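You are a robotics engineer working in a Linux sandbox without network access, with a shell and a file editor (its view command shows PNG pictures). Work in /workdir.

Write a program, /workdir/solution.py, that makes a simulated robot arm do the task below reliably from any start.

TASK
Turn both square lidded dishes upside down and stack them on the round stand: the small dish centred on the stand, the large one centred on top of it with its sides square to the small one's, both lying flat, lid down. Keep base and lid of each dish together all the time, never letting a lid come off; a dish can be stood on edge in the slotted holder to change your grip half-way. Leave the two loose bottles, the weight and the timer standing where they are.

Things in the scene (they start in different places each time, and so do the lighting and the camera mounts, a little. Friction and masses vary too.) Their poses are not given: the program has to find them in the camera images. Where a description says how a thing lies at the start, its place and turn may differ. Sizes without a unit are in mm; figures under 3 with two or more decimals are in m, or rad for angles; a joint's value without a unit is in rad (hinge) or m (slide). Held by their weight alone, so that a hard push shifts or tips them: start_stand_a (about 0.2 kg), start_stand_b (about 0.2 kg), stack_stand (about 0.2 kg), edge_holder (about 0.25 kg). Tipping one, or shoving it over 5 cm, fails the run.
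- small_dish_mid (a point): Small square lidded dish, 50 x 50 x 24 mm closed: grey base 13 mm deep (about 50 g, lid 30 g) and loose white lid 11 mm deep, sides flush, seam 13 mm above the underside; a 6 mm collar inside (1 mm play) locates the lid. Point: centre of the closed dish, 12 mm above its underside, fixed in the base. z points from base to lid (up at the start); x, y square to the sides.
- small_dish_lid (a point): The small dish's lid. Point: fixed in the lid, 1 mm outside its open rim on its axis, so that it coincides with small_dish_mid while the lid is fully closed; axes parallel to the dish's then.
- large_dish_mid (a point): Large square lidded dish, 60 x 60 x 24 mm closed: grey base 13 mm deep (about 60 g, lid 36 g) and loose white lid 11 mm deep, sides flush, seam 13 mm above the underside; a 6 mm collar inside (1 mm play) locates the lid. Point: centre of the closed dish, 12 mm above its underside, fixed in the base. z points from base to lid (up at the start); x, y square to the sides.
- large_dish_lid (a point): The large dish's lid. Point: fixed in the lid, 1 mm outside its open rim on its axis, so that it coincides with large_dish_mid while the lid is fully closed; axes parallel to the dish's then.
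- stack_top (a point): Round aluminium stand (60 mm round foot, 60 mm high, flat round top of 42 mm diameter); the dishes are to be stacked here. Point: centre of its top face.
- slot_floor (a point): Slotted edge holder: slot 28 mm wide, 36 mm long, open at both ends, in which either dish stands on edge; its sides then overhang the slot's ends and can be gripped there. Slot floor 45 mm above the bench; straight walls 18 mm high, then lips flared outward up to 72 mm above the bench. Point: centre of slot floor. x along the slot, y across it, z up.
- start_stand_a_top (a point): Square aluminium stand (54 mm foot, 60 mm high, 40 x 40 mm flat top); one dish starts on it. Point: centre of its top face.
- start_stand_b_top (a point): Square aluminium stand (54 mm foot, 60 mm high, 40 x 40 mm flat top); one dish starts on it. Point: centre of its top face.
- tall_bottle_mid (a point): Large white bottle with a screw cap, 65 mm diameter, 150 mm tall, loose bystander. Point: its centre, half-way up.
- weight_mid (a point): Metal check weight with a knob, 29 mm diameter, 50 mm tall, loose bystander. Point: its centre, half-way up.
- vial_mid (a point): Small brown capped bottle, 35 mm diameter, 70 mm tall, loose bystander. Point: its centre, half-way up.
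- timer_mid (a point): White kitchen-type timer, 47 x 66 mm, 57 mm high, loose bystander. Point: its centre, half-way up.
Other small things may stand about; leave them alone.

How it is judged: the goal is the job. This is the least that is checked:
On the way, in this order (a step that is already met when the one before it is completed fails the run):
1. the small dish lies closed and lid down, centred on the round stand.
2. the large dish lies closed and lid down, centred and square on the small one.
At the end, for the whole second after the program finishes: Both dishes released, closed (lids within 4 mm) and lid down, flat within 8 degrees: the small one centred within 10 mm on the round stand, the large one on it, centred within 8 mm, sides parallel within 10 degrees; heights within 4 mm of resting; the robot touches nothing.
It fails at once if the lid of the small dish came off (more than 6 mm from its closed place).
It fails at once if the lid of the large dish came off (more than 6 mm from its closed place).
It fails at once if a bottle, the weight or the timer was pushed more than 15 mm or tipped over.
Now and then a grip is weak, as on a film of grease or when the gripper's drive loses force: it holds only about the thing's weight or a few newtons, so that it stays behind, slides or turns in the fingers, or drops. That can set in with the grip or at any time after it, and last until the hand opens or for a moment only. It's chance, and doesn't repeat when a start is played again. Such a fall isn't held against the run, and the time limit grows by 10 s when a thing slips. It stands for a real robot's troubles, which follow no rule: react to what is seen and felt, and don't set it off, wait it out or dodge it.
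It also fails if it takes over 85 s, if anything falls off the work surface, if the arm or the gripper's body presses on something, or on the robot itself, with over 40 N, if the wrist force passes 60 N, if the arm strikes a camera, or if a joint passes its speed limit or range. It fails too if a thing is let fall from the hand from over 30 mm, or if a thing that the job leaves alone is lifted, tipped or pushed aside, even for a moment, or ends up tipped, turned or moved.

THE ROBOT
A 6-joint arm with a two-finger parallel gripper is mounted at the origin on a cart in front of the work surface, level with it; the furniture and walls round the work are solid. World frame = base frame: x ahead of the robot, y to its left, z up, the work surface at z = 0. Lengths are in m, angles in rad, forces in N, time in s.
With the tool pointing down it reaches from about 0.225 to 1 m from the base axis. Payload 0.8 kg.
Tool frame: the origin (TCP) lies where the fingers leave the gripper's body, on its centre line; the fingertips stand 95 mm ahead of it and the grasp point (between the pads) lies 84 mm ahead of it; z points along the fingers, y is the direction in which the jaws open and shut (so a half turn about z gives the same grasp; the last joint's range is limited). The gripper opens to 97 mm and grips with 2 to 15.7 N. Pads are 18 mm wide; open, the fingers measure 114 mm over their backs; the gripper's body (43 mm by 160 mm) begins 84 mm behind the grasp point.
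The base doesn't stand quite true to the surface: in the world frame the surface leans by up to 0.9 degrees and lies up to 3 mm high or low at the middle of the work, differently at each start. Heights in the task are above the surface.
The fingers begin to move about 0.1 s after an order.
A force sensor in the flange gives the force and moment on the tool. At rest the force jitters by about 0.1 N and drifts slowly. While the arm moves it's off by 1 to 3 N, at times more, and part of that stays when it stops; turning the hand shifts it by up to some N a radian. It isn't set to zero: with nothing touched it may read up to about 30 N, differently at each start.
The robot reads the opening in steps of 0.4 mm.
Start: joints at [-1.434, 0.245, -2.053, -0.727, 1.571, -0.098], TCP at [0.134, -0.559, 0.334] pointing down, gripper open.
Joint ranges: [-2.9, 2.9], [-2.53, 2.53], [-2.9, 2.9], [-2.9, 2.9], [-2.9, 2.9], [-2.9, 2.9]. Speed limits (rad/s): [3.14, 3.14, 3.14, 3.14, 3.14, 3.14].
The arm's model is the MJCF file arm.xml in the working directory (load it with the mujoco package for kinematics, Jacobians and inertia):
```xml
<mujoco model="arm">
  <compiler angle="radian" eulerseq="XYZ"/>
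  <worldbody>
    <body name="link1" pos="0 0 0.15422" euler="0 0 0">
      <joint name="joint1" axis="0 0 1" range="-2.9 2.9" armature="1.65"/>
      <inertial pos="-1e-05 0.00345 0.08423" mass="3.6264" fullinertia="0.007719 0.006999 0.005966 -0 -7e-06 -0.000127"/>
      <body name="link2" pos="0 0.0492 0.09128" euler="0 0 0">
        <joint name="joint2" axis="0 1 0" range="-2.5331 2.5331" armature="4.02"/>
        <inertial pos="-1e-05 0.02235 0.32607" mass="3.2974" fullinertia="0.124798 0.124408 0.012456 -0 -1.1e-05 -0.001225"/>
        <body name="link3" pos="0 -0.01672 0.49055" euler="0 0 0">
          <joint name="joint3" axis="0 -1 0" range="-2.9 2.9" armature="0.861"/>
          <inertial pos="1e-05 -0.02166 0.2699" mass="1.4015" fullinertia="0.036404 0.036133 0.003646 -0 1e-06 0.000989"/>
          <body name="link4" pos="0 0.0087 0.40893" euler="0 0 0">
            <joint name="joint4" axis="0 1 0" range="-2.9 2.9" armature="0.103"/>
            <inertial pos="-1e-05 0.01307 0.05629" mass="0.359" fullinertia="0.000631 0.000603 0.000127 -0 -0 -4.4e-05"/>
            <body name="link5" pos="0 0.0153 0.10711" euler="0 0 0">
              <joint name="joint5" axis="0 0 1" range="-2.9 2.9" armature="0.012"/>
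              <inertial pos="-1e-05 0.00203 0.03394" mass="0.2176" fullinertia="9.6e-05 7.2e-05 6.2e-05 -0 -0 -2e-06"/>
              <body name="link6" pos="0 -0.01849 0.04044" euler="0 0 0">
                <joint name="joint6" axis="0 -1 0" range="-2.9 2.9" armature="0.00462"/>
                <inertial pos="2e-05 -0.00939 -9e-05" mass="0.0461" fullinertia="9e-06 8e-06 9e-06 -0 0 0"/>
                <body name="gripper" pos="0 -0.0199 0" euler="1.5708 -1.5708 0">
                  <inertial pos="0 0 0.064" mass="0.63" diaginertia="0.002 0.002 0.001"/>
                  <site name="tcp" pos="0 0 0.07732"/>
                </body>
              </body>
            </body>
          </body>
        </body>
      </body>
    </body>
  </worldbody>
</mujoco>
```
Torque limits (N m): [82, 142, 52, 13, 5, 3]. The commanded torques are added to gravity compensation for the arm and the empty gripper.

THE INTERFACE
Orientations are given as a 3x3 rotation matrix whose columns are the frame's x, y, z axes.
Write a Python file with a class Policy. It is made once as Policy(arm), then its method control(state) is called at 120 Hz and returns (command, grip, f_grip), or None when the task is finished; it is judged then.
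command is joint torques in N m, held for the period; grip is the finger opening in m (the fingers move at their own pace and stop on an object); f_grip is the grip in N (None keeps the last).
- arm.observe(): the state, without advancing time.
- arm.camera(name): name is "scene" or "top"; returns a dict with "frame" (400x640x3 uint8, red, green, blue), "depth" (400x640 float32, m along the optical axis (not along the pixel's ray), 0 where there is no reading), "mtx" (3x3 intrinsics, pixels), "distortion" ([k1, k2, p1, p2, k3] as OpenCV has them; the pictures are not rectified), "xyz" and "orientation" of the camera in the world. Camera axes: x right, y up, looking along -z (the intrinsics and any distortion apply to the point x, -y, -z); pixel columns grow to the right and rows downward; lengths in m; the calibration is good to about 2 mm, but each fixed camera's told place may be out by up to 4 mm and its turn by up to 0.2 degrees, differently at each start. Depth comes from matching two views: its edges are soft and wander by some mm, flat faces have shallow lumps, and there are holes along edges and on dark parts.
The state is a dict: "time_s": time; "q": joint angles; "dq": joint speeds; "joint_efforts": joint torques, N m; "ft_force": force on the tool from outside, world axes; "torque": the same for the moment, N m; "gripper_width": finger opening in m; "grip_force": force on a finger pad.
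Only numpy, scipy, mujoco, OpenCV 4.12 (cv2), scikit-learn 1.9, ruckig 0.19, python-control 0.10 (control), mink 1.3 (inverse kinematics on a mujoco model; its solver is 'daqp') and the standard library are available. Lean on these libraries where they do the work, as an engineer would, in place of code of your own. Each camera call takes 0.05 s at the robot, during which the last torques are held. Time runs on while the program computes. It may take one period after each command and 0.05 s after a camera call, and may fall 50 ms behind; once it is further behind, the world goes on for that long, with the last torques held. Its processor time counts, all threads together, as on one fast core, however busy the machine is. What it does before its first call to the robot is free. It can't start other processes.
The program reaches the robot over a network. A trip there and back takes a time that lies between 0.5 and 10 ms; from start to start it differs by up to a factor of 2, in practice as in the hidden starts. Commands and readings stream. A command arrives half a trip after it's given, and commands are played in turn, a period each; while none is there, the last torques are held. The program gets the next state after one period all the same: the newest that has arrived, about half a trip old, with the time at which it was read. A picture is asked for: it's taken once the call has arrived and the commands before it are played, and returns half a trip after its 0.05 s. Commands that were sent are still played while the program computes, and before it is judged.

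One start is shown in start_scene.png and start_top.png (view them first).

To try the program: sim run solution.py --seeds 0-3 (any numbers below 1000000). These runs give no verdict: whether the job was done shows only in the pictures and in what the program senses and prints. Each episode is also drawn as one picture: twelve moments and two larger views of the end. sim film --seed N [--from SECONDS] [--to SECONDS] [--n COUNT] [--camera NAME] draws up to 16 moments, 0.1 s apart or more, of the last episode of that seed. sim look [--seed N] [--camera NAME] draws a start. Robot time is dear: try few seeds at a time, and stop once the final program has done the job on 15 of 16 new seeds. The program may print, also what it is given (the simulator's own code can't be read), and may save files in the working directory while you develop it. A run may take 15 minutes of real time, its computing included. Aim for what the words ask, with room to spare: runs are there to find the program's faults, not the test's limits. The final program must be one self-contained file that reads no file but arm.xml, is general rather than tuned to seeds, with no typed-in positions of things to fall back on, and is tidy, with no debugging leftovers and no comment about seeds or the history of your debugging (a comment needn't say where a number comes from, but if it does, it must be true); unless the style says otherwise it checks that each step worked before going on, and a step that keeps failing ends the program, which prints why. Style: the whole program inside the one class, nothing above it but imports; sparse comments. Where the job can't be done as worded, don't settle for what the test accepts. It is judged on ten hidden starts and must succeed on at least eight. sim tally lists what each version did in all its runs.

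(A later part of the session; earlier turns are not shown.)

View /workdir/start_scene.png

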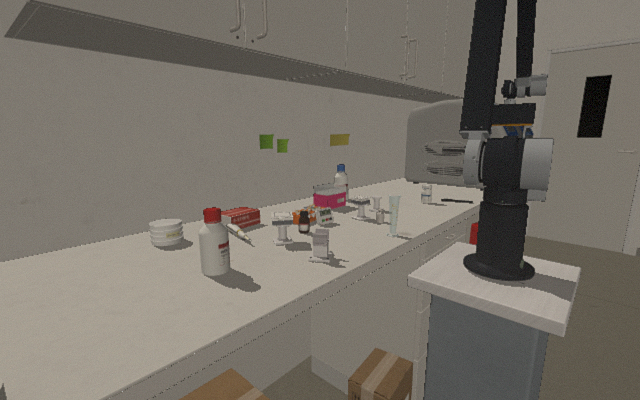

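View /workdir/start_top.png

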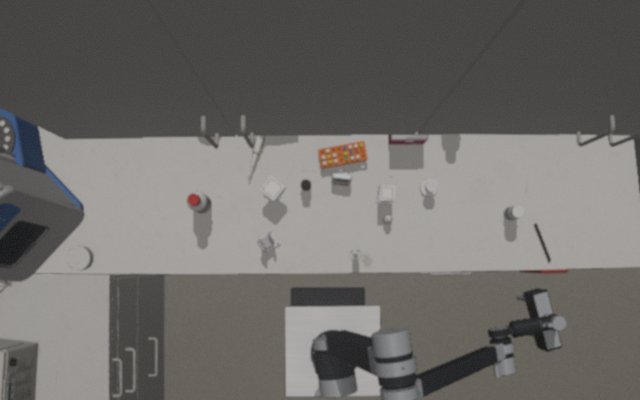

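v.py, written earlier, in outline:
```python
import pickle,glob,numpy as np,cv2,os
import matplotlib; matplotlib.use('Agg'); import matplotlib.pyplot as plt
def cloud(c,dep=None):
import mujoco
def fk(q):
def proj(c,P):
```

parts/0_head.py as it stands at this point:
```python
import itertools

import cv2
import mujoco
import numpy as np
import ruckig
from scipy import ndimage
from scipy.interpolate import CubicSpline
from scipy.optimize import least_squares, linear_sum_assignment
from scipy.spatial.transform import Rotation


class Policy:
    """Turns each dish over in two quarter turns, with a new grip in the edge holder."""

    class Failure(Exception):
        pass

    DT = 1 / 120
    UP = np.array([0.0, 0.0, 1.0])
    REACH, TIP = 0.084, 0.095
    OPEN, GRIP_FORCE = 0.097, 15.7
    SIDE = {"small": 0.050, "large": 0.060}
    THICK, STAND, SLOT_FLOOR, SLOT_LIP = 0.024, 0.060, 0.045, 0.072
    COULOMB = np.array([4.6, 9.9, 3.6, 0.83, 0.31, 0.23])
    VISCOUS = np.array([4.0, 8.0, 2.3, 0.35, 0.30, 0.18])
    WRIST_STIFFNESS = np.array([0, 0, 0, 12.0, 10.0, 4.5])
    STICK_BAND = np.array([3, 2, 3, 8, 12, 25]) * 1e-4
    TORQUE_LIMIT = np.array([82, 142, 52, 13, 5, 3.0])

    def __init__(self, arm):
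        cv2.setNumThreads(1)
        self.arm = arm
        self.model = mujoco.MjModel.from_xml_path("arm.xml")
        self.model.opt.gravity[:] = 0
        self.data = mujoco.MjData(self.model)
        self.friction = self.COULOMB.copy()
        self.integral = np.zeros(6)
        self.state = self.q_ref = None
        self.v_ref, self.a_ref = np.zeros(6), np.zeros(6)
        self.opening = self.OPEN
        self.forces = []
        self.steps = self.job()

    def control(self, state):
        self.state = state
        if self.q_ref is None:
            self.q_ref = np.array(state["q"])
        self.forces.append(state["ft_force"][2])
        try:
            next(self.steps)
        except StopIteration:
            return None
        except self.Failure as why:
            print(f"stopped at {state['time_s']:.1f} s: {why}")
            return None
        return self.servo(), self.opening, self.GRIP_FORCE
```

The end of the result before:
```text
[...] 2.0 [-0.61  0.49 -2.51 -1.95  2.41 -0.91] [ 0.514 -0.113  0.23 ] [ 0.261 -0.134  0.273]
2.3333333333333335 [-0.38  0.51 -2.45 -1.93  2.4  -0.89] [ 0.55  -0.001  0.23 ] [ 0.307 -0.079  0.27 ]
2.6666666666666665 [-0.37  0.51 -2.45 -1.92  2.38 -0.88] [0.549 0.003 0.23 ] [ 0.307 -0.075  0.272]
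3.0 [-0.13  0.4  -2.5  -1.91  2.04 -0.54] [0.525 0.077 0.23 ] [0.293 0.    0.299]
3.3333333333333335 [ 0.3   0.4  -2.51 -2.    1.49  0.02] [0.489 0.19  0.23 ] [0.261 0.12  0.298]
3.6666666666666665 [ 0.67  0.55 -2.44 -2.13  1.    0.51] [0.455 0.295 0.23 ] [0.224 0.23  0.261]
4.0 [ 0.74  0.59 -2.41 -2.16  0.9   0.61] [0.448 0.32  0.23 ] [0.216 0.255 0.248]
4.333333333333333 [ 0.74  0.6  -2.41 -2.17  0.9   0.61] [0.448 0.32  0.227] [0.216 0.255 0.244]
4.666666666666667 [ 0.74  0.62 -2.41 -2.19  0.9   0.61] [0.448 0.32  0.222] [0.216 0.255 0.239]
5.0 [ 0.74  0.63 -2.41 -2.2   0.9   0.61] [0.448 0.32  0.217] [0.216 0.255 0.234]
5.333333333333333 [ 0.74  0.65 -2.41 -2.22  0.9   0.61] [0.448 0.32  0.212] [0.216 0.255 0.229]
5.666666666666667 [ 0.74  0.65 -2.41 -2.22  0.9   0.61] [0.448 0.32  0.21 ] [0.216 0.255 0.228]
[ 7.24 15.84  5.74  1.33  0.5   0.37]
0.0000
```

```bash
cd /workdir; sim run cap2.py --seeds 10-21 | grep -v drawn; cat > v7.py <<'E'
from v import *
cs=sorted(glob.glob('data/c_*'))
fig,a=plt.subplots(4,3,figsize=(20,12))
for k,f in enumerate(cs[:4]):
    L=pickle.load(open(f,'rb'))['log']
    a[k,0].plot([(fk(l[1])[0]+.084*fk(l[1])[1][:,2]-fk(l[0]['q'])[0]-.084*fk(l[0]['q'])[1][:,2])*1e3 for l in L]);a[k,1].plot([(l[1]-l[0]['q'])*1e3 for l in L]);a[k,2].plot([l[0]['ft_force'][2] for l in L[-230:]])
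plt.tight_layout();plt.savefig('a.png',dpi=80)
d=pickle.load(open(cs[0],'rb'));R=[]
for q,t,s in d['cal']:
    p,r=fk(q);o=[]
    for c in(t,s):
        u,v=proj(c,p-.04*r[:,2]).astype(int);o.append(cv2.resize(c['frame'][v-60:v+60,u-80:u+80],None,fx=4,fy=4,interpolation=0))
    R.append(np.hstack(o))
cv2.imwrite('b.png',np.vstack(R)[...,::-1])
E
python v7.py
```

View /workdir/a.png

View /workdir/b.png

```text
seed 10: ran (8.91 s, 0.11 s of it while the program computed)
  peaks (forces smoothed over 0.04 s; joint_speed as a share of its limit): {'wrist_N': 1.26, 'joint_speed': 0.54}
  printed:
    [ 4.67 10.02  3.39  0.83  0.3   0.22]
    0.3375
seed 11: ran (8.9 s, 0.1 s of it while the program computed)
  peaks (forces smoothed over 0.04 s; joint_speed as a share of its limit): {'wrist_N': 1.26, 'joint_speed': 0.54}
  printed:
    [ 4.66 10.02  3.39  0.83  0.3   0.22]
    0.2973
seed 12: ran (8.9 s, 0.11 s of it while the program computed)
  peaks (forces smoothed over 0.04 s; joint_speed as a share of its limit): {'wrist_N': 1.27, 'joint_speed': 0.54}
  printed:
    [ 4.65 10.02  3.39  0.83  0.3   0.22]
    0.2933
seed 13: ran (8.91 s, 0.12 s of it while the program computed)
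  peaks (forces smoothed over 0.04 s; joint_speed as a share of its limit): {'wrist_N': 1.24, 'joint_speed': 0.54}
  printed:
    [ 4.66 10.02  3.39  0.83  0.3   0.22]
    0.3459
seed 14: ran (8.92 s, 0.12 s of it while the program computed)
  peaks (forces smoothed over 0.04 s; joint_speed as a share of its limit): {'wrist_N': 1.25, 'joint_speed': 0.54}
  printed:
    [4.66 9.98 3.39 0.83 0.3  0.22]
    0.2934
seed 15: ran (8.9 s, 0.11 s of it while the program computed)
  peaks (forces smoothed over 0.04 s; joint_speed as a share of its limit): {'wrist_N': 1.25, 'joint_speed': 0.54}
  printed:
    [ 4.66 10.03  3.39  0.83  0.3   0.22]
    0.3035
seed 16: ran (8.91 s, 0.11 s of it while the program computed)
  peaks (forces smoothed over 0.04 s; joint_speed as a share of its limit): {'wrist_N': 1.26, 'joint_speed': 0.54}
  printed:
    [ 4.66 10.02  3.4   0.83  0.3   0.22]
    0.3092
seed 17: ran (8.9 s, 0.1 s of it while the program computed)
  peaks (forces smoothed over 0.04 s; joint_speed as a share of its limit): {'wrist_N': 1.25, 'joint_speed': 0.54}
  printed:
    [ 4.66 10.02  3.39  0.83  0.3   0.22]
    0.3217
seed 18: ran (8.9 s, 0.1 s of it while the program computed)
  peaks (forces smoothed over 0.04 s; joint_speed as a share of its limit): {'wrist_N': 1.26, 'joint_speed': 0.54}
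  printed:
    [ 4.66 10.03  3.39  0.83  0.3   0.22]
    0.2768
seed 19: ran (8.8 s)
  peaks (forces smoothed over 0.04 s; joint_speed as a share of its limit): {'wrist_N': 1.24, 'joint_speed': 0.54}
  printed:
    [4.66 9.98 3.39 0.83 0.3  0.22]
    0.2942
seed 20: ran (8.79 s)
  peaks (forces smoothed over 0.04 s; joint_speed as a share of its limit): {'wrist_N': 1.26, 'joint_speed': 0.54}
  printed:
    [4.65 9.97 3.39 0.83 0.3  0.22]
    0.3194
seed 21: ran (8.81 s)
  peaks (forces smoothed over 0.04 s; joint_speed as a share of its limit): {'wrist_N': 1.24, 'joint_speed': 0.54}
  printed:
    [ 4.66 10.01  3.4   0.83  0.3   0.22]
    0.3536
12 run
[ WARN:0@1.563] global loadsave.cpp:1063 imwrite_ Unsupported depth image for selected encoder is fallbacked to CV_8U.
```

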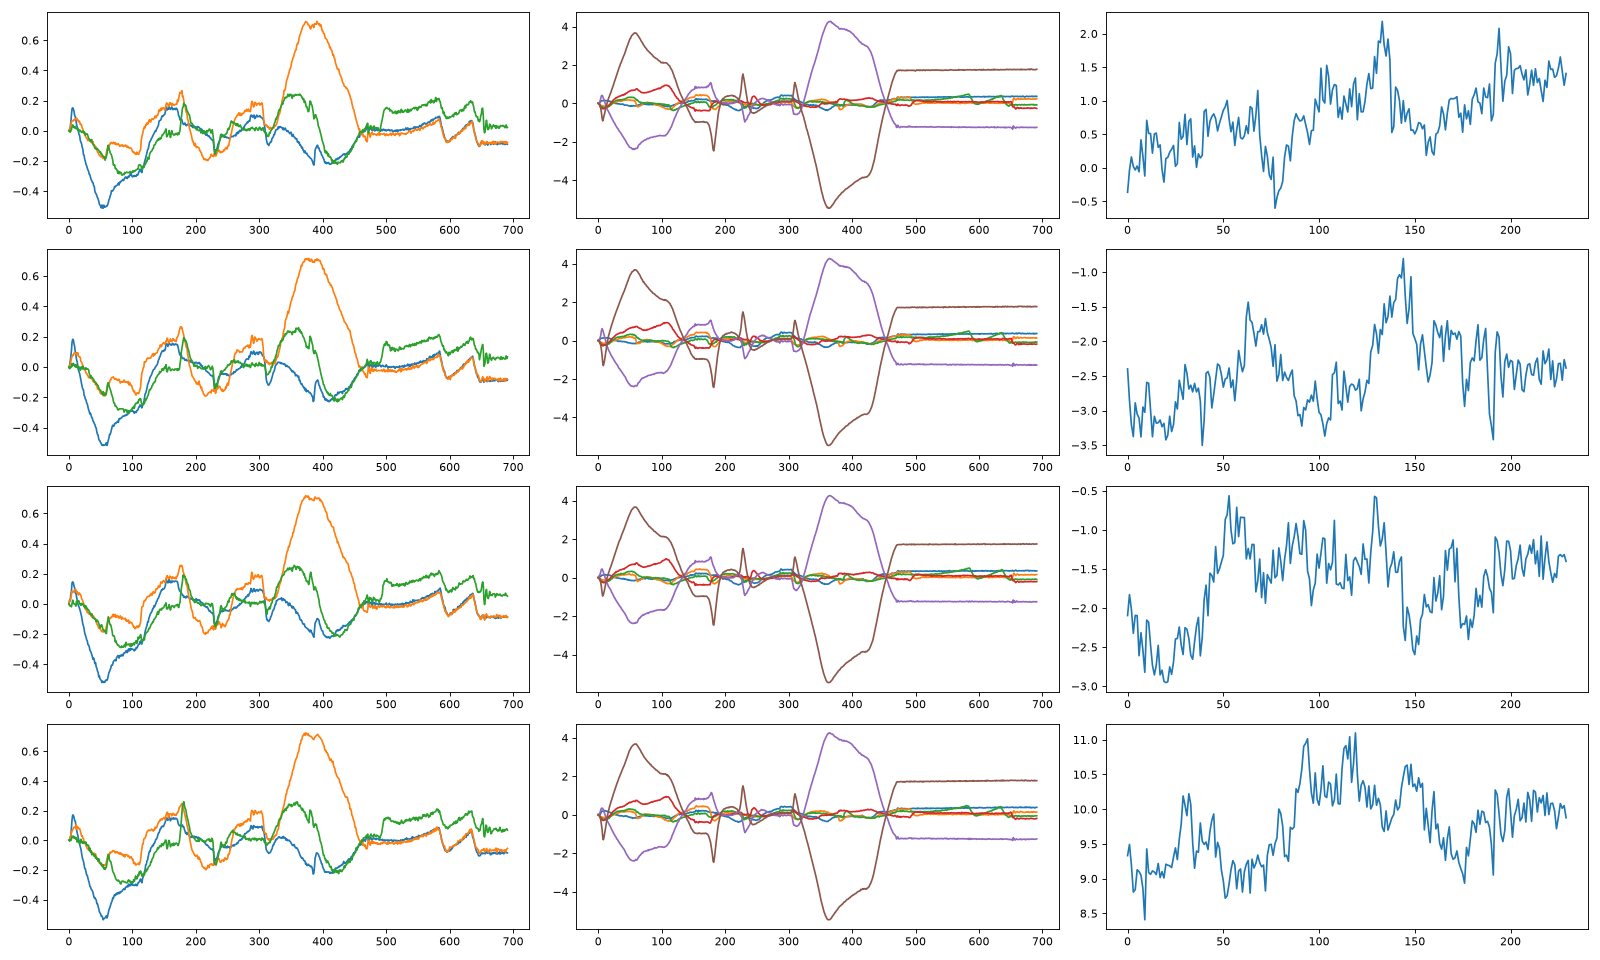

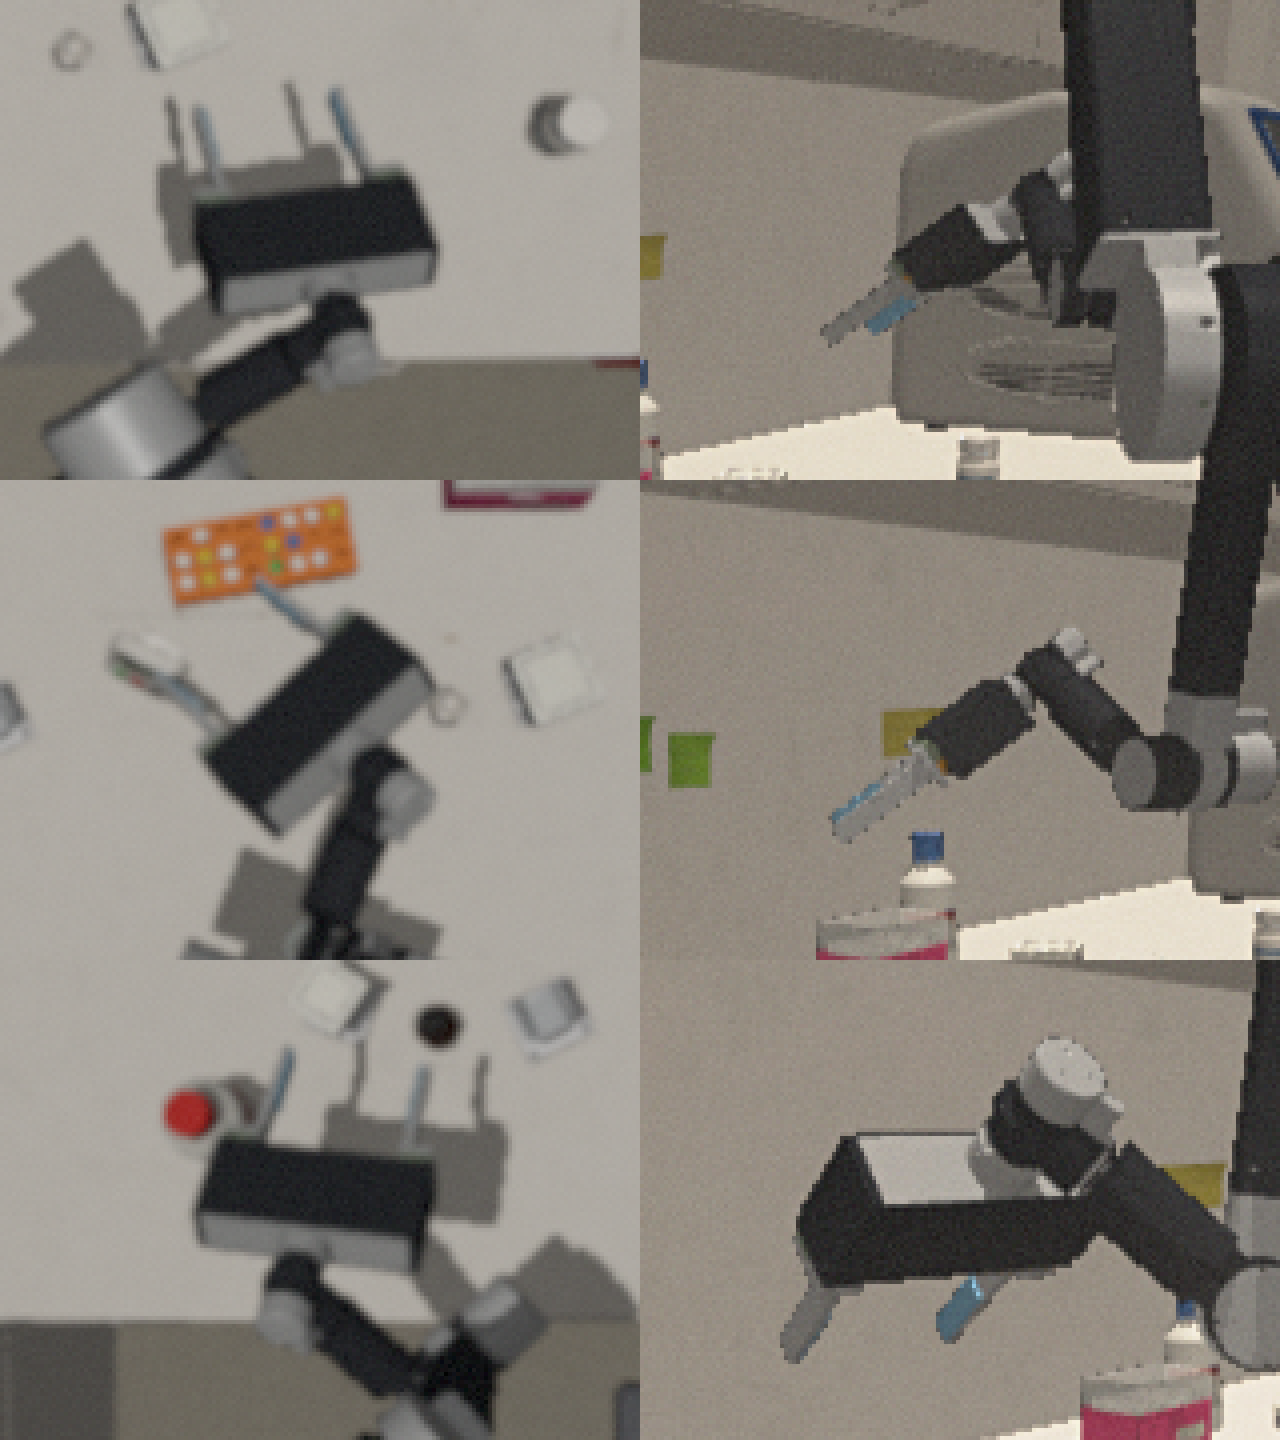

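```bash
cd /workdir; sed -i 's/0.35, 0.30, 0.18\]/0.34, 0.265, 0.16]/; s/\[4.6, 9.9, 3.6, 0.83, 0.31, 0.23\]/[4.65, 10.0, 3.45, 0.83, 0.31, 0.225]/' parts/0_head.py
cat > parts/2_camera.py <<'E'
    # Cameras

    @staticmethod
    def project(view, points):
        local = (points - view["xyz"]) @ view["orientation"] * [1, -1, -1]
        x, y = local[..., 0] / local[..., 2], local[..., 1] / local[..., 2]
        k1, k2, p1, p2, k3 = view["distortion"]
        r2 = x * x + y * y
        radial = 1 + r2 * (k1 + r2 * (k2 + r2 * k3))
        bent = np.stack([x * radial + 2 * p1 * x * y + p2 * (r2 + 2 * x * x),
                         y * radial + 2 * p2 * x * y + p1 * (r2 + 2 * y * y)], -1)
        return bent * view["mtx"].diagonal()[:2] + view["mtx"][:2, 2]

    def rays(self, view):
        """Each pixel's ray in the world, scaled to unit depth."""
        if view["name"] not in self.pixel_rays:
            rows, cols = np.indices(view["depth"].shape, dtype=np.float32)
            flat = cv2.undistortPoints(np.dstack([cols, rows]).reshape(-1, 1, 2), view["mtx"], view["distortion"])
            flat = flat.reshape(*rows.shape, 2)
            self.pixel_rays[view["name"]] = np.dstack([flat[..., 0], -flat[..., 1], -np.ones_like(rows)])
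        return self.pixel_rays[view["name"]] @ view["orientation"].T

    def cloud(self, view):
        return view["xyz"] + self.rays(view) * view["depth"][..., None]

    @staticmethod
    def shifted(view, change):
        return dict(view, xyz=view["xyz"] + change[:3],
                    orientation=Rotation.from_rotvec(change[3:]).as_matrix() @ view["orientation"])

    def casing_outline(self, view, q):
        """Points along the outline of the gripper's black casing, and its outward normals in the picture."""
        pos, rot = self.tool_pose(q)
        half = self.CASING_HALF
        centre = pos + rot[:, 2] * (self.CASING_FRONT - half[2] - self.REACH)
        eye = (view["xyz"] - centre) @ rot
        points, normals = [], []
        for face, side in itertools.product((0, 1), (-1, 1)):
            for other, end in itertools.product((1 - face, 2), (-1, 1)):
                if side * eye[face] < half[face] or (end * eye[other] > half[other] and (other, end) != (2, 1)):
                    continue
                along = 3 - face - other
                edge = np.zeros((int(half[along] / 0.002), 3))
                edge[:, face], edge[:, other] = side * half[face], end * half[other]
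                edge[:, along] = np.linspace(-1, 1, len(edge)) * (half[along] - 0.008)
                edge = centre + edge @ rot.T
                first, last, middle = self.project(view, np.array([edge[0], edge[-1], centre]))
                normal = (last - first)[::-1] * [1, -1]
                normal *= np.sign(normal @ (first - middle)) / np.linalg.norm(normal)
                points.append(edge)
                normals.append(np.tile(normal, (len(edge), 1)))
        return np.vstack(points), np.vstack(normals)

    def calibrate(self, sightings):
        """Corrects a camera's told pose so that the casing appears where the joints put it."""
        told = sightings[0][0]
        outlines = [self.casing_outline(view, q) for view, q in sightings]
        greys = [view["frame"].mean(2) for view, _ in sightings]
        spread = np.r_[[0.003] * 3, [0.0025] * 3, 0.3]
        guess = np.zeros(7)
        for reach in (6, 3):
            steps = np.arange(-reach, reach + 0.01, 0.25)
            found = []
            for (points, normals), grey in zip(outlines, greys):
                start = self.project(self.shifted(told, guess[:6]), points)
                line = start[:, None] + steps[:, None] * normals[:, None]
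                profile = ndimage.map_coordinates(grey, [line[..., 1], line[..., 0]], order=1)
                dark = profile[:, :len(steps) // 2].min(1)
                rise = np.argmax((profile > dark[:, None] + 20) & (steps >= steps[profile[:, :len(steps) // 2].argmin(1), None]), 1)
                light = profile[np.arange(len(rise)), np.minimum(rise + 10, len(steps) - 1)]
                share = np.clip((profile - dark[:, None]) / np.maximum(light - dark, 1)[:, None], 0, 1)
                near = abs(np.arange(len(steps)) - rise[:, None] - 2) <= 8
                share = np.where(near, share, np.arange(len(steps)) > rise[:, None])
                offset = reach + 0.125 - 0.25 * share.sum(1)
                good = (rise > 0) & (dark < 80) & (light > dark + 35)
                found.append(np.c_[points, normals, start + offset[:, None] * normals][good])
            found = np.vstack(found)

            def misfit(x):
                gap = found[:, 5:] - self.project(self.shifted(told, x[:6]), found[:, :3])
                return np.r_[(gap * found[:, 3:5]).sum(1) - x[6], x / spread * 0.7]

            fit = least_squares(misfit, guess, x_scale=spread, loss="soft_l1", f_scale=0.4)
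            guess = fit.x
        self.dbg = (fit, found)
        if np.count_nonzero(abs(fit.fun[:-7]) < 0.7) < 60:
            raise self.Failure(f"the gripper was not recognised by the {told['name']} camera")
        return guess[:6]

E
cat > t_cal.py <<'E'
from v import *
src=open('parts/0_head.py').read()+open('parts/1_motion.py').read()+open('parts/2_camera.py').read()+'    def job(self): yield\n'
exec(src);np.set_printoptions(precision=2,suppress=True,linewidth=200)
P=Policy(None);P.CASING_HALF=np.array([.0215,.08,.035]);P.CASING_FRONT=-.0073
import time
fig,a=plt.subplots(2,1,figsize=(20,12))
for f in sorted(glob.glob('data/c_*')):
    d=pickle.load(open(f,'rb'))
    for k in (1,2):
        t=time.time();c=P.calibrate([(x[k],x[0]) for x in d['cal']]);fit,found=P.dbg
        print(k,c[:3]*1e3,np.degrees(c[3:]),'grow %.2f'%fit.x[6],len(found),'mad %.2f'%np.median(abs(fit.fun[:-7])),'%.2f'%(time.time()-t),end=' | ')
        pts=np.vstack([P.casing_outline(x[k],x[0])[0] for x in d['cal']])
        idx=[np.argmin(np.linalg.norm(pts-p,axis=1)) for p in found[:,:3]]
        a[k-1].plot(idx,fit.fun[:-7],'.',ms=3);a[k-1].set_ylim(-2,2);a[k-1].grid(True)
    print()
plt.tight_layout();plt.savefig('a.png',dpi=80)
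E
python t_cal.py
```

View /workdir/a.png

```text
1 [-0.74 -0.94  8.52] [-0.14  0.04 -0.01] grow -0.58 252 mad 0.19 0.04 | 2 [-2.19  5.21 -4.95] [-0.1  -0.76 -0.04] grow 0.08 284 mad 0.37 0.03 | 
1 [-0.1  -1.49  5.33] [-0.06  0.02  0.11] grow -0.53 252 mad 0.15 0.03 | 2 [ -0.26   3.11 -12.01] [ 0.07 -1.31 -0.08] grow -0.00 287 mad 0.35 0.03 | 
1 [ 0.47 -3.8   2.29] [-0.01 -0.04 -0.14] grow -0.58 252 mad 0.21 0.03 | 2 [-4.85  2.1  -3.79] [-0.14 -0.31 -0.02] grow -0.02 270 mad 0.27 0.03 | 
1 [-1.04 -4.42  7.12] [-0.04  0.04 -0.01] grow -0.39 251 mad 0.19 0.03 | 2 [ -1.45   3.19 -10.05] [ 0.01 -1.13 -0.25] grow 0.00 291 mad 0.35 0.03 | 
1 [1.13 0.29 2.02] [ 0.03 -0.17 -0.06] grow -0.72 252 mad 0.13 0.03 | 2 [ -2.01   5.36 -15.21] [-0.01 -1.57 -0.15] grow 0.09 292 mad 0.36 0.03 | 
1 [ 0.24 -1.76  1.9 ] [-0.05 -0.03 -0.06] grow -0.49 243 mad 0.16 0.03 | 2 [ -0.61   6.94 -12.22] [-0.19 -1.31  0.  ] grow 0.03 291 mad 0.36 0.03 | 
1 [0.66 1.31 2.26] [ 0.09 -0.05 -0.02] grow -0.58 252 mad 0.18 0.03 | 2 [ -1.61   2.53 -10.01] [-0.2  -1.16 -0.16] grow 0.03 290 mad 0.40 0.03 | 
1 [ 0.45  0.55 -0.77] [ 0.16 -0.03 -0.13] grow -0.60 249 mad 0.22 0.03 | 2 [-0.91  3.3   0.56] [-0.02  0.33  0.15] grow -0.20 292 mad 0.22 0.03 | 
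1 [ 1.3  -0.98  2.67] [-0.03 -0.08  0.03] grow -0.49 252 mad 0.18 0.03 | 2 [-4.76  1.9  -9.63] [-0.05 -0.96 -0.22] grow -0.04 283 mad 0.27 0.03 | 
1 [-0.44 -1.89  3.61] [-0.05  0.01  0.12] grow -0.49 251 mad 0.14 0.03 | 2 [ -2.64   1.98 -11.12] [-0.1  -0.94 -0.02] grow 0.09 285 mad 0.38 0.02 | 
1 [-1.02 -0.92  2.27] [0.02 0.05 0.08] grow -0.38 252 mad 0.15 0.02 | 2 [-0.76  1.83 -6.97] [-0.02 -0.55  0.03] grow -0.10 286 mad 0.28 0.03 | 
1 [-1.09 -1.05 -1.72] [-0.15  0.08  0.08] grow -0.50 246 mad 0.25 0.03 | 2 [ -1.04   6.36 -11.8 ] [-0.21 -0.63 -0.24] grow 0.10 287 mad 0.40 0.03 |
```

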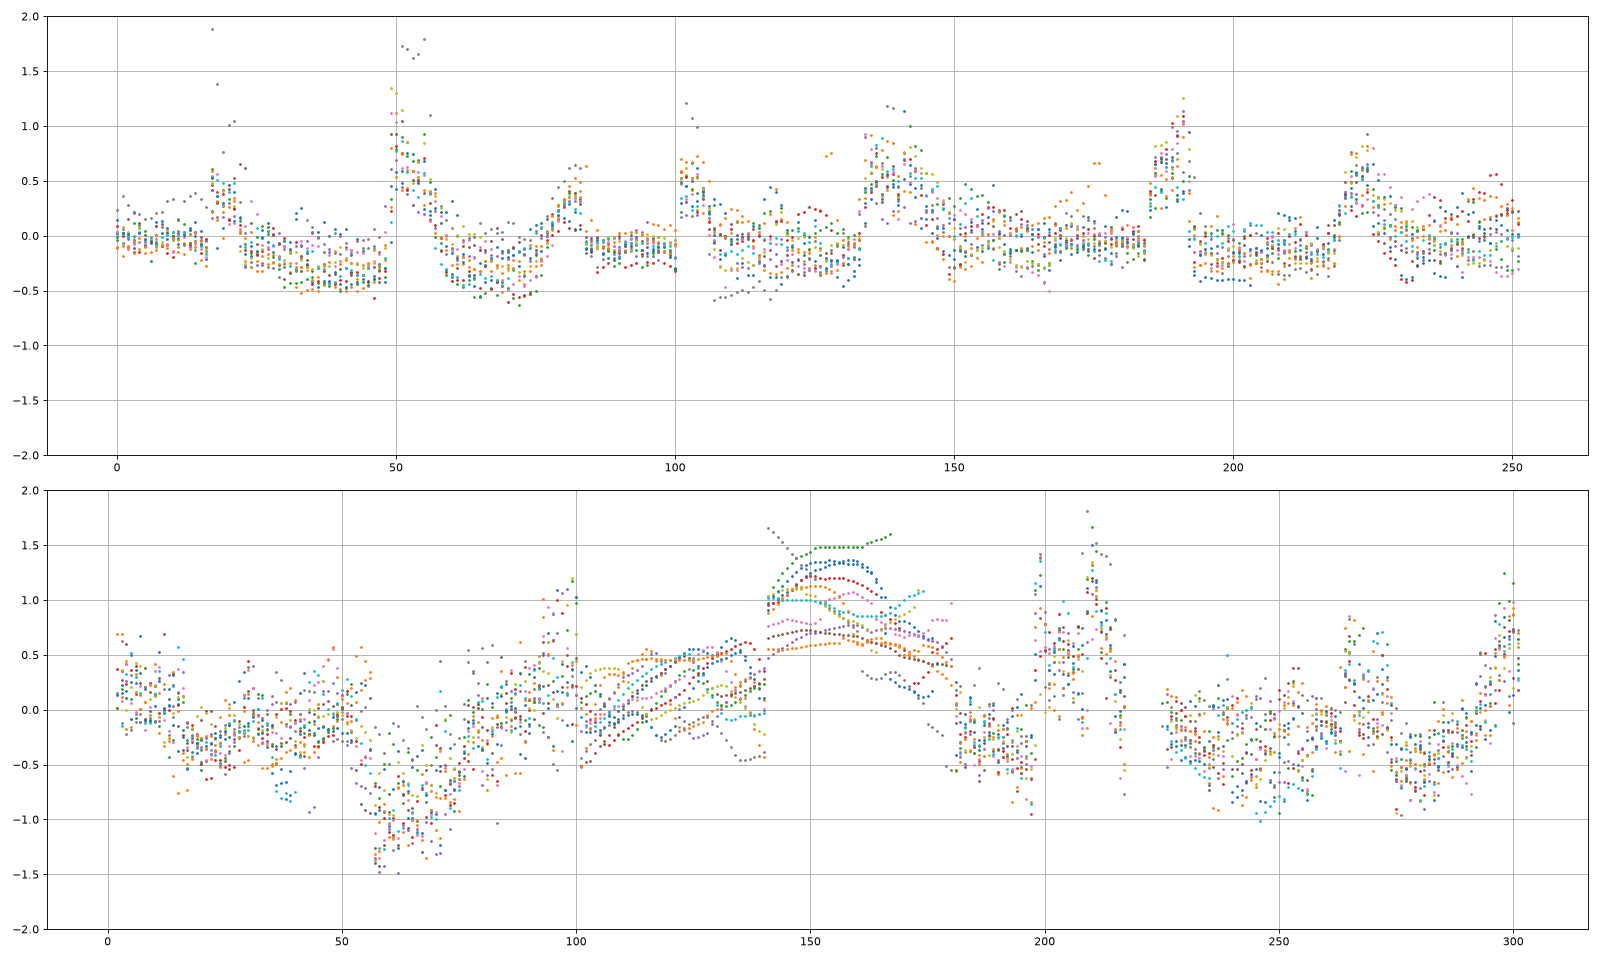

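```bash
cd /workdir; python - <<'E'
s=open('parts/2_camera.py').read()
a=s.index("    def casing_outline");
s=s[:a]+'''    def casing_outline(self, view, q):
        """Points a pixel apart on the outline of the gripper's black casing, and its outward normals."""
        pos, rot = self.tool_pose(q)
        half = self.CASING_HALF
        centre = pos + rot[:, 2] * (self.CASING_FRONT - half[2] - self.REACH)
        eye = (view["xyz"] - centre) @ rot
        points, normals = [], []
        for face, side, end in itertools.product((0, 1), (-1, 1), (-1, 1)):
            for other in (1 - face, 2):
                inner = end * eye[other] > half[other] and (other, end) != (2, 1)
                if side * eye[face] < half[face] + 0.1 * np.linalg.norm(eye) or inner:
                    continue
                ends = np.outer([-1, 1], half - 0.008)
                ends[:, face], ends[:, other] = side * half[face], end * half[other]
                ends = centre + ends @ rot.T
                first, last, middle = self.project(view, np.vstack([ends, centre]))
                normal = (last - first)[::-1] * [1, -1]
                count = int(np.linalg.norm(normal))
                normal *= np.sign(normal @ (first - middle)) / np.linalg.norm(normal)
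                points.append(np.linspace(*ends, count))
                normals.append(np.tile(normal, (count, 1)))
        return np.vstack(points), np.vstack(normals)

    @staticmethod
    def dark_edges(view, start, normals, reach):
        """Where black gives way to something lighter along each normal, and whether it does."""
        light = (view["frame"].mean(2) / 255) ** 2.2

        def sample(origin, steps):
            line = origin[:, None] + steps[:, None] * normals[:, None]
            return ndimage.map_coordinates(light, [line[..., 1], line[..., 0]], order=1)

        steps = np.arange(-reach, reach, 0.25)
        profile = sample(start, steps)
        black = profile < 2 * profile.min(1, keepdims=True) + 0.01
        leaving = black[:, :-1] & ~black[:, 1:]
        rough = start + (steps[leaving.argmax(1), None] + 1) * normals
        profile = sample(rough, np.linspace(-2.375, 2.375, 20))
        inside, outside = profile[:, :1], profile[:, -2:].mean(1, keepdims=True)
        share = np.clip((profile - inside) / np.maximum(outside - inside, 1e-3), 0, 1)
        clear = (inside < 0.08) & (outside > inside + 0.06)
        return rough + (2.5 - 0.25 * share.sum(1, keepdims=True)) * normals, leaving.any(1) & clear[:, 0]

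    def calibrate(self, sightings):
        """The change to a camera's told pose that shows the casing where the joints put it."""
        told = sightings[0][0]
        spread = np.r_[[0.002] * 3, [0.002] * 3, 0.1]
        guess = np.zeros(7)
        for reach in (7, 3.5):
            found = []
            for view, q in sightings:
                view = self.shifted(view, guess[:6])
                points, normals = self.casing_outline(view, q)
                edges, good = self.dark_edges(view, self.project(view, points), normals, reach)
                found.append(np.c_[points, normals, edges][good])
            found = np.vstack(found)

            def misfit(x):
                gap = found[:, 5:] - self.project(self.shifted(told, x[:6]), found[:, :3])
                gap = (gap * found[:, 3:5]).sum(1) - x[6]
                return np.r_[gap / (1 + (gap / 0.5) ** 2) ** 0.25, 0.8 * x / spread]

            fit = least_squares(misfit, guess, x_scale=spread)
            guess = fit.x
        self.dbg = (fit, found)
        if np.count_nonzero(abs(fit.fun[:-7]) < 0.6) < 50:
            raise self.Failure(f"the {told['name']} camera did not find the gripper")
        return guess[:6]

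'''
open('parts/2_camera.py','w').write(s)
E
cat >> t_cal.py <<'E'
fig,a=plt.subplots(2,3,figsize=(21,14))
for k in (1,2):
    c=P.calibrate([(x[k],x[0]) for x in d['cal']]);fit,found=P.dbg
    for j,x in enumerate(d['cal']):
        v=P.shifted(x[k],c);uv=P.project(v,P.casing_outline(v,x[0])[0]);m=uv.mean(0);ax=a[k-1,j]
        ax.imshow(v['frame']/255);ax.plot(*uv.T,'r.',ms=2);ax.plot(*found[:,5:].T,'c.',ms=2);ax.set_xlim(m[0]-45,m[0]+45);ax.set_ylim(m[1]+45,m[1]-45)
plt.tight_layout();plt.savefig('b.png',dpi=80)
E
sed -i 's/pts=np.vstack.*/pts=np.vstack([P.casing_outline(pickle.load(open(sorted(glob.glob("data\/c_*"))[0],"rb"))["cal"][0][k],x[0])[0] for x in d["cal"]])/' t_cal.py; python t_cal.py; python -c "
import cv2,numpy as np
a=cv2.imread('a.png');b=cv2.imread('b.png');cv2.imwrite('a.png',np.vstack([cv2.resize(a,(b.shape[1],700)),b]))"
```

View /workdir/a.png

```text
1 [-0.52 -1.25  4.81] [-0.13  0.02 -0.02] grow -0.05 231 mad 0.24 0.05 | 2 [0.11 1.68 2.39] [-0.09 -0.05  0.02] grow -0.07 177 mad 0.32 0.05 | 
1 [-0.14 -0.9   3.28] [-0.08  0.01  0.08] grow -0.01 232 mad 0.24 0.05 | 2 [-0.29  1.66  0.43] [ 0.02  0.01 -0.03] grow -0.06 166 mad 0.26 0.05 | 
1 [ 0.52 -1.43  1.16] [-0.09 -0.05 -0.12] grow -0.09 236 mad 0.21 0.05 | 2 [-1.68 -0.04  0.12] [-0.11  0.02 -0.09] grow -0.06 177 mad 0.32 0.05 | 
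1 [-0.82 -1.6   4.2 ] [-0.13  0.06  0.01] grow -0.03 229 mad 0.21 0.05 | 2 [-1.47  0.37  1.12] [-0.   -0.01 -0.1 ] grow -0.04 178 mad 0.30 0.05 | 
1 [1.76 0.39 1.57] [ 0.03 -0.16 -0.04] grow -0.15 238 mad 0.18 0.05 | 2 [-0.81  2.21  0.61] [-0.03 -0.01 -0.05] grow -0.07 171 mad 0.23 0.05 | 
1 [ 0.36 -0.99  1.  ] [-0.07 -0.04 -0.05] grow -0.08 231 mad 0.18 0.05 | 2 [0.85 3.49 1.32] [-0.17 -0.02  0.09] grow -0.05 176 mad 0.27 0.05 | 
1 [0.57 1.27 1.69] [ 0.1  -0.06 -0.02] grow -0.06 232 mad 0.20 0.05 | 2 [-1.16  0.05  1.72] [-0.16 -0.03 -0.04] grow -0.03 179 mad 0.32 0.05 | 
1 [ 0.47  1.22 -1.13] [ 0.14 -0.05 -0.06] grow -0.08 218 mad 0.19 0.05 | 2 [ 0.73  2.4  -1.46] [-0.02  0.06  0.08] grow -0.07 178 mad 0.27 0.05 | 
1 [ 1.04 -0.56  1.6 ] [-0.04 -0.09  0.03] grow -0.07 238 mad 0.16 0.05 | 2 [-3.03 -0.21 -0.07] [-0.06  0.02 -0.19] grow -0.04 181 mad 0.23 0.05 | 
1 [-0.3  -0.79  2.22] [-0.08  0.02  0.12] grow -0.10 231 mad 0.18 0.05 | 2 [-0.84 -0.56 -0.8 ] [-0.1   0.05  0.01] grow -0.06 178 mad 0.38 0.05 | 
1 [-0.78 -0.25  1.33] [-0.    0.07  0.06] grow -0.02 238 mad 0.18 0.05 | 2 [-0.17  0.47 -1.02] [-0.04  0.05  0.05] grow -0.08 177 mad 0.29 0.05 | 
1 [-0.87 -1.43 -1.71] [-0.14  0.08  0.06] grow -0.05 233 mad 0.21 0.04 | 2 [-0.85  1.68 -2.97] [-0.12  0.11 -0.01] grow -0.06 174 mad 0.26 0.05 |
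```

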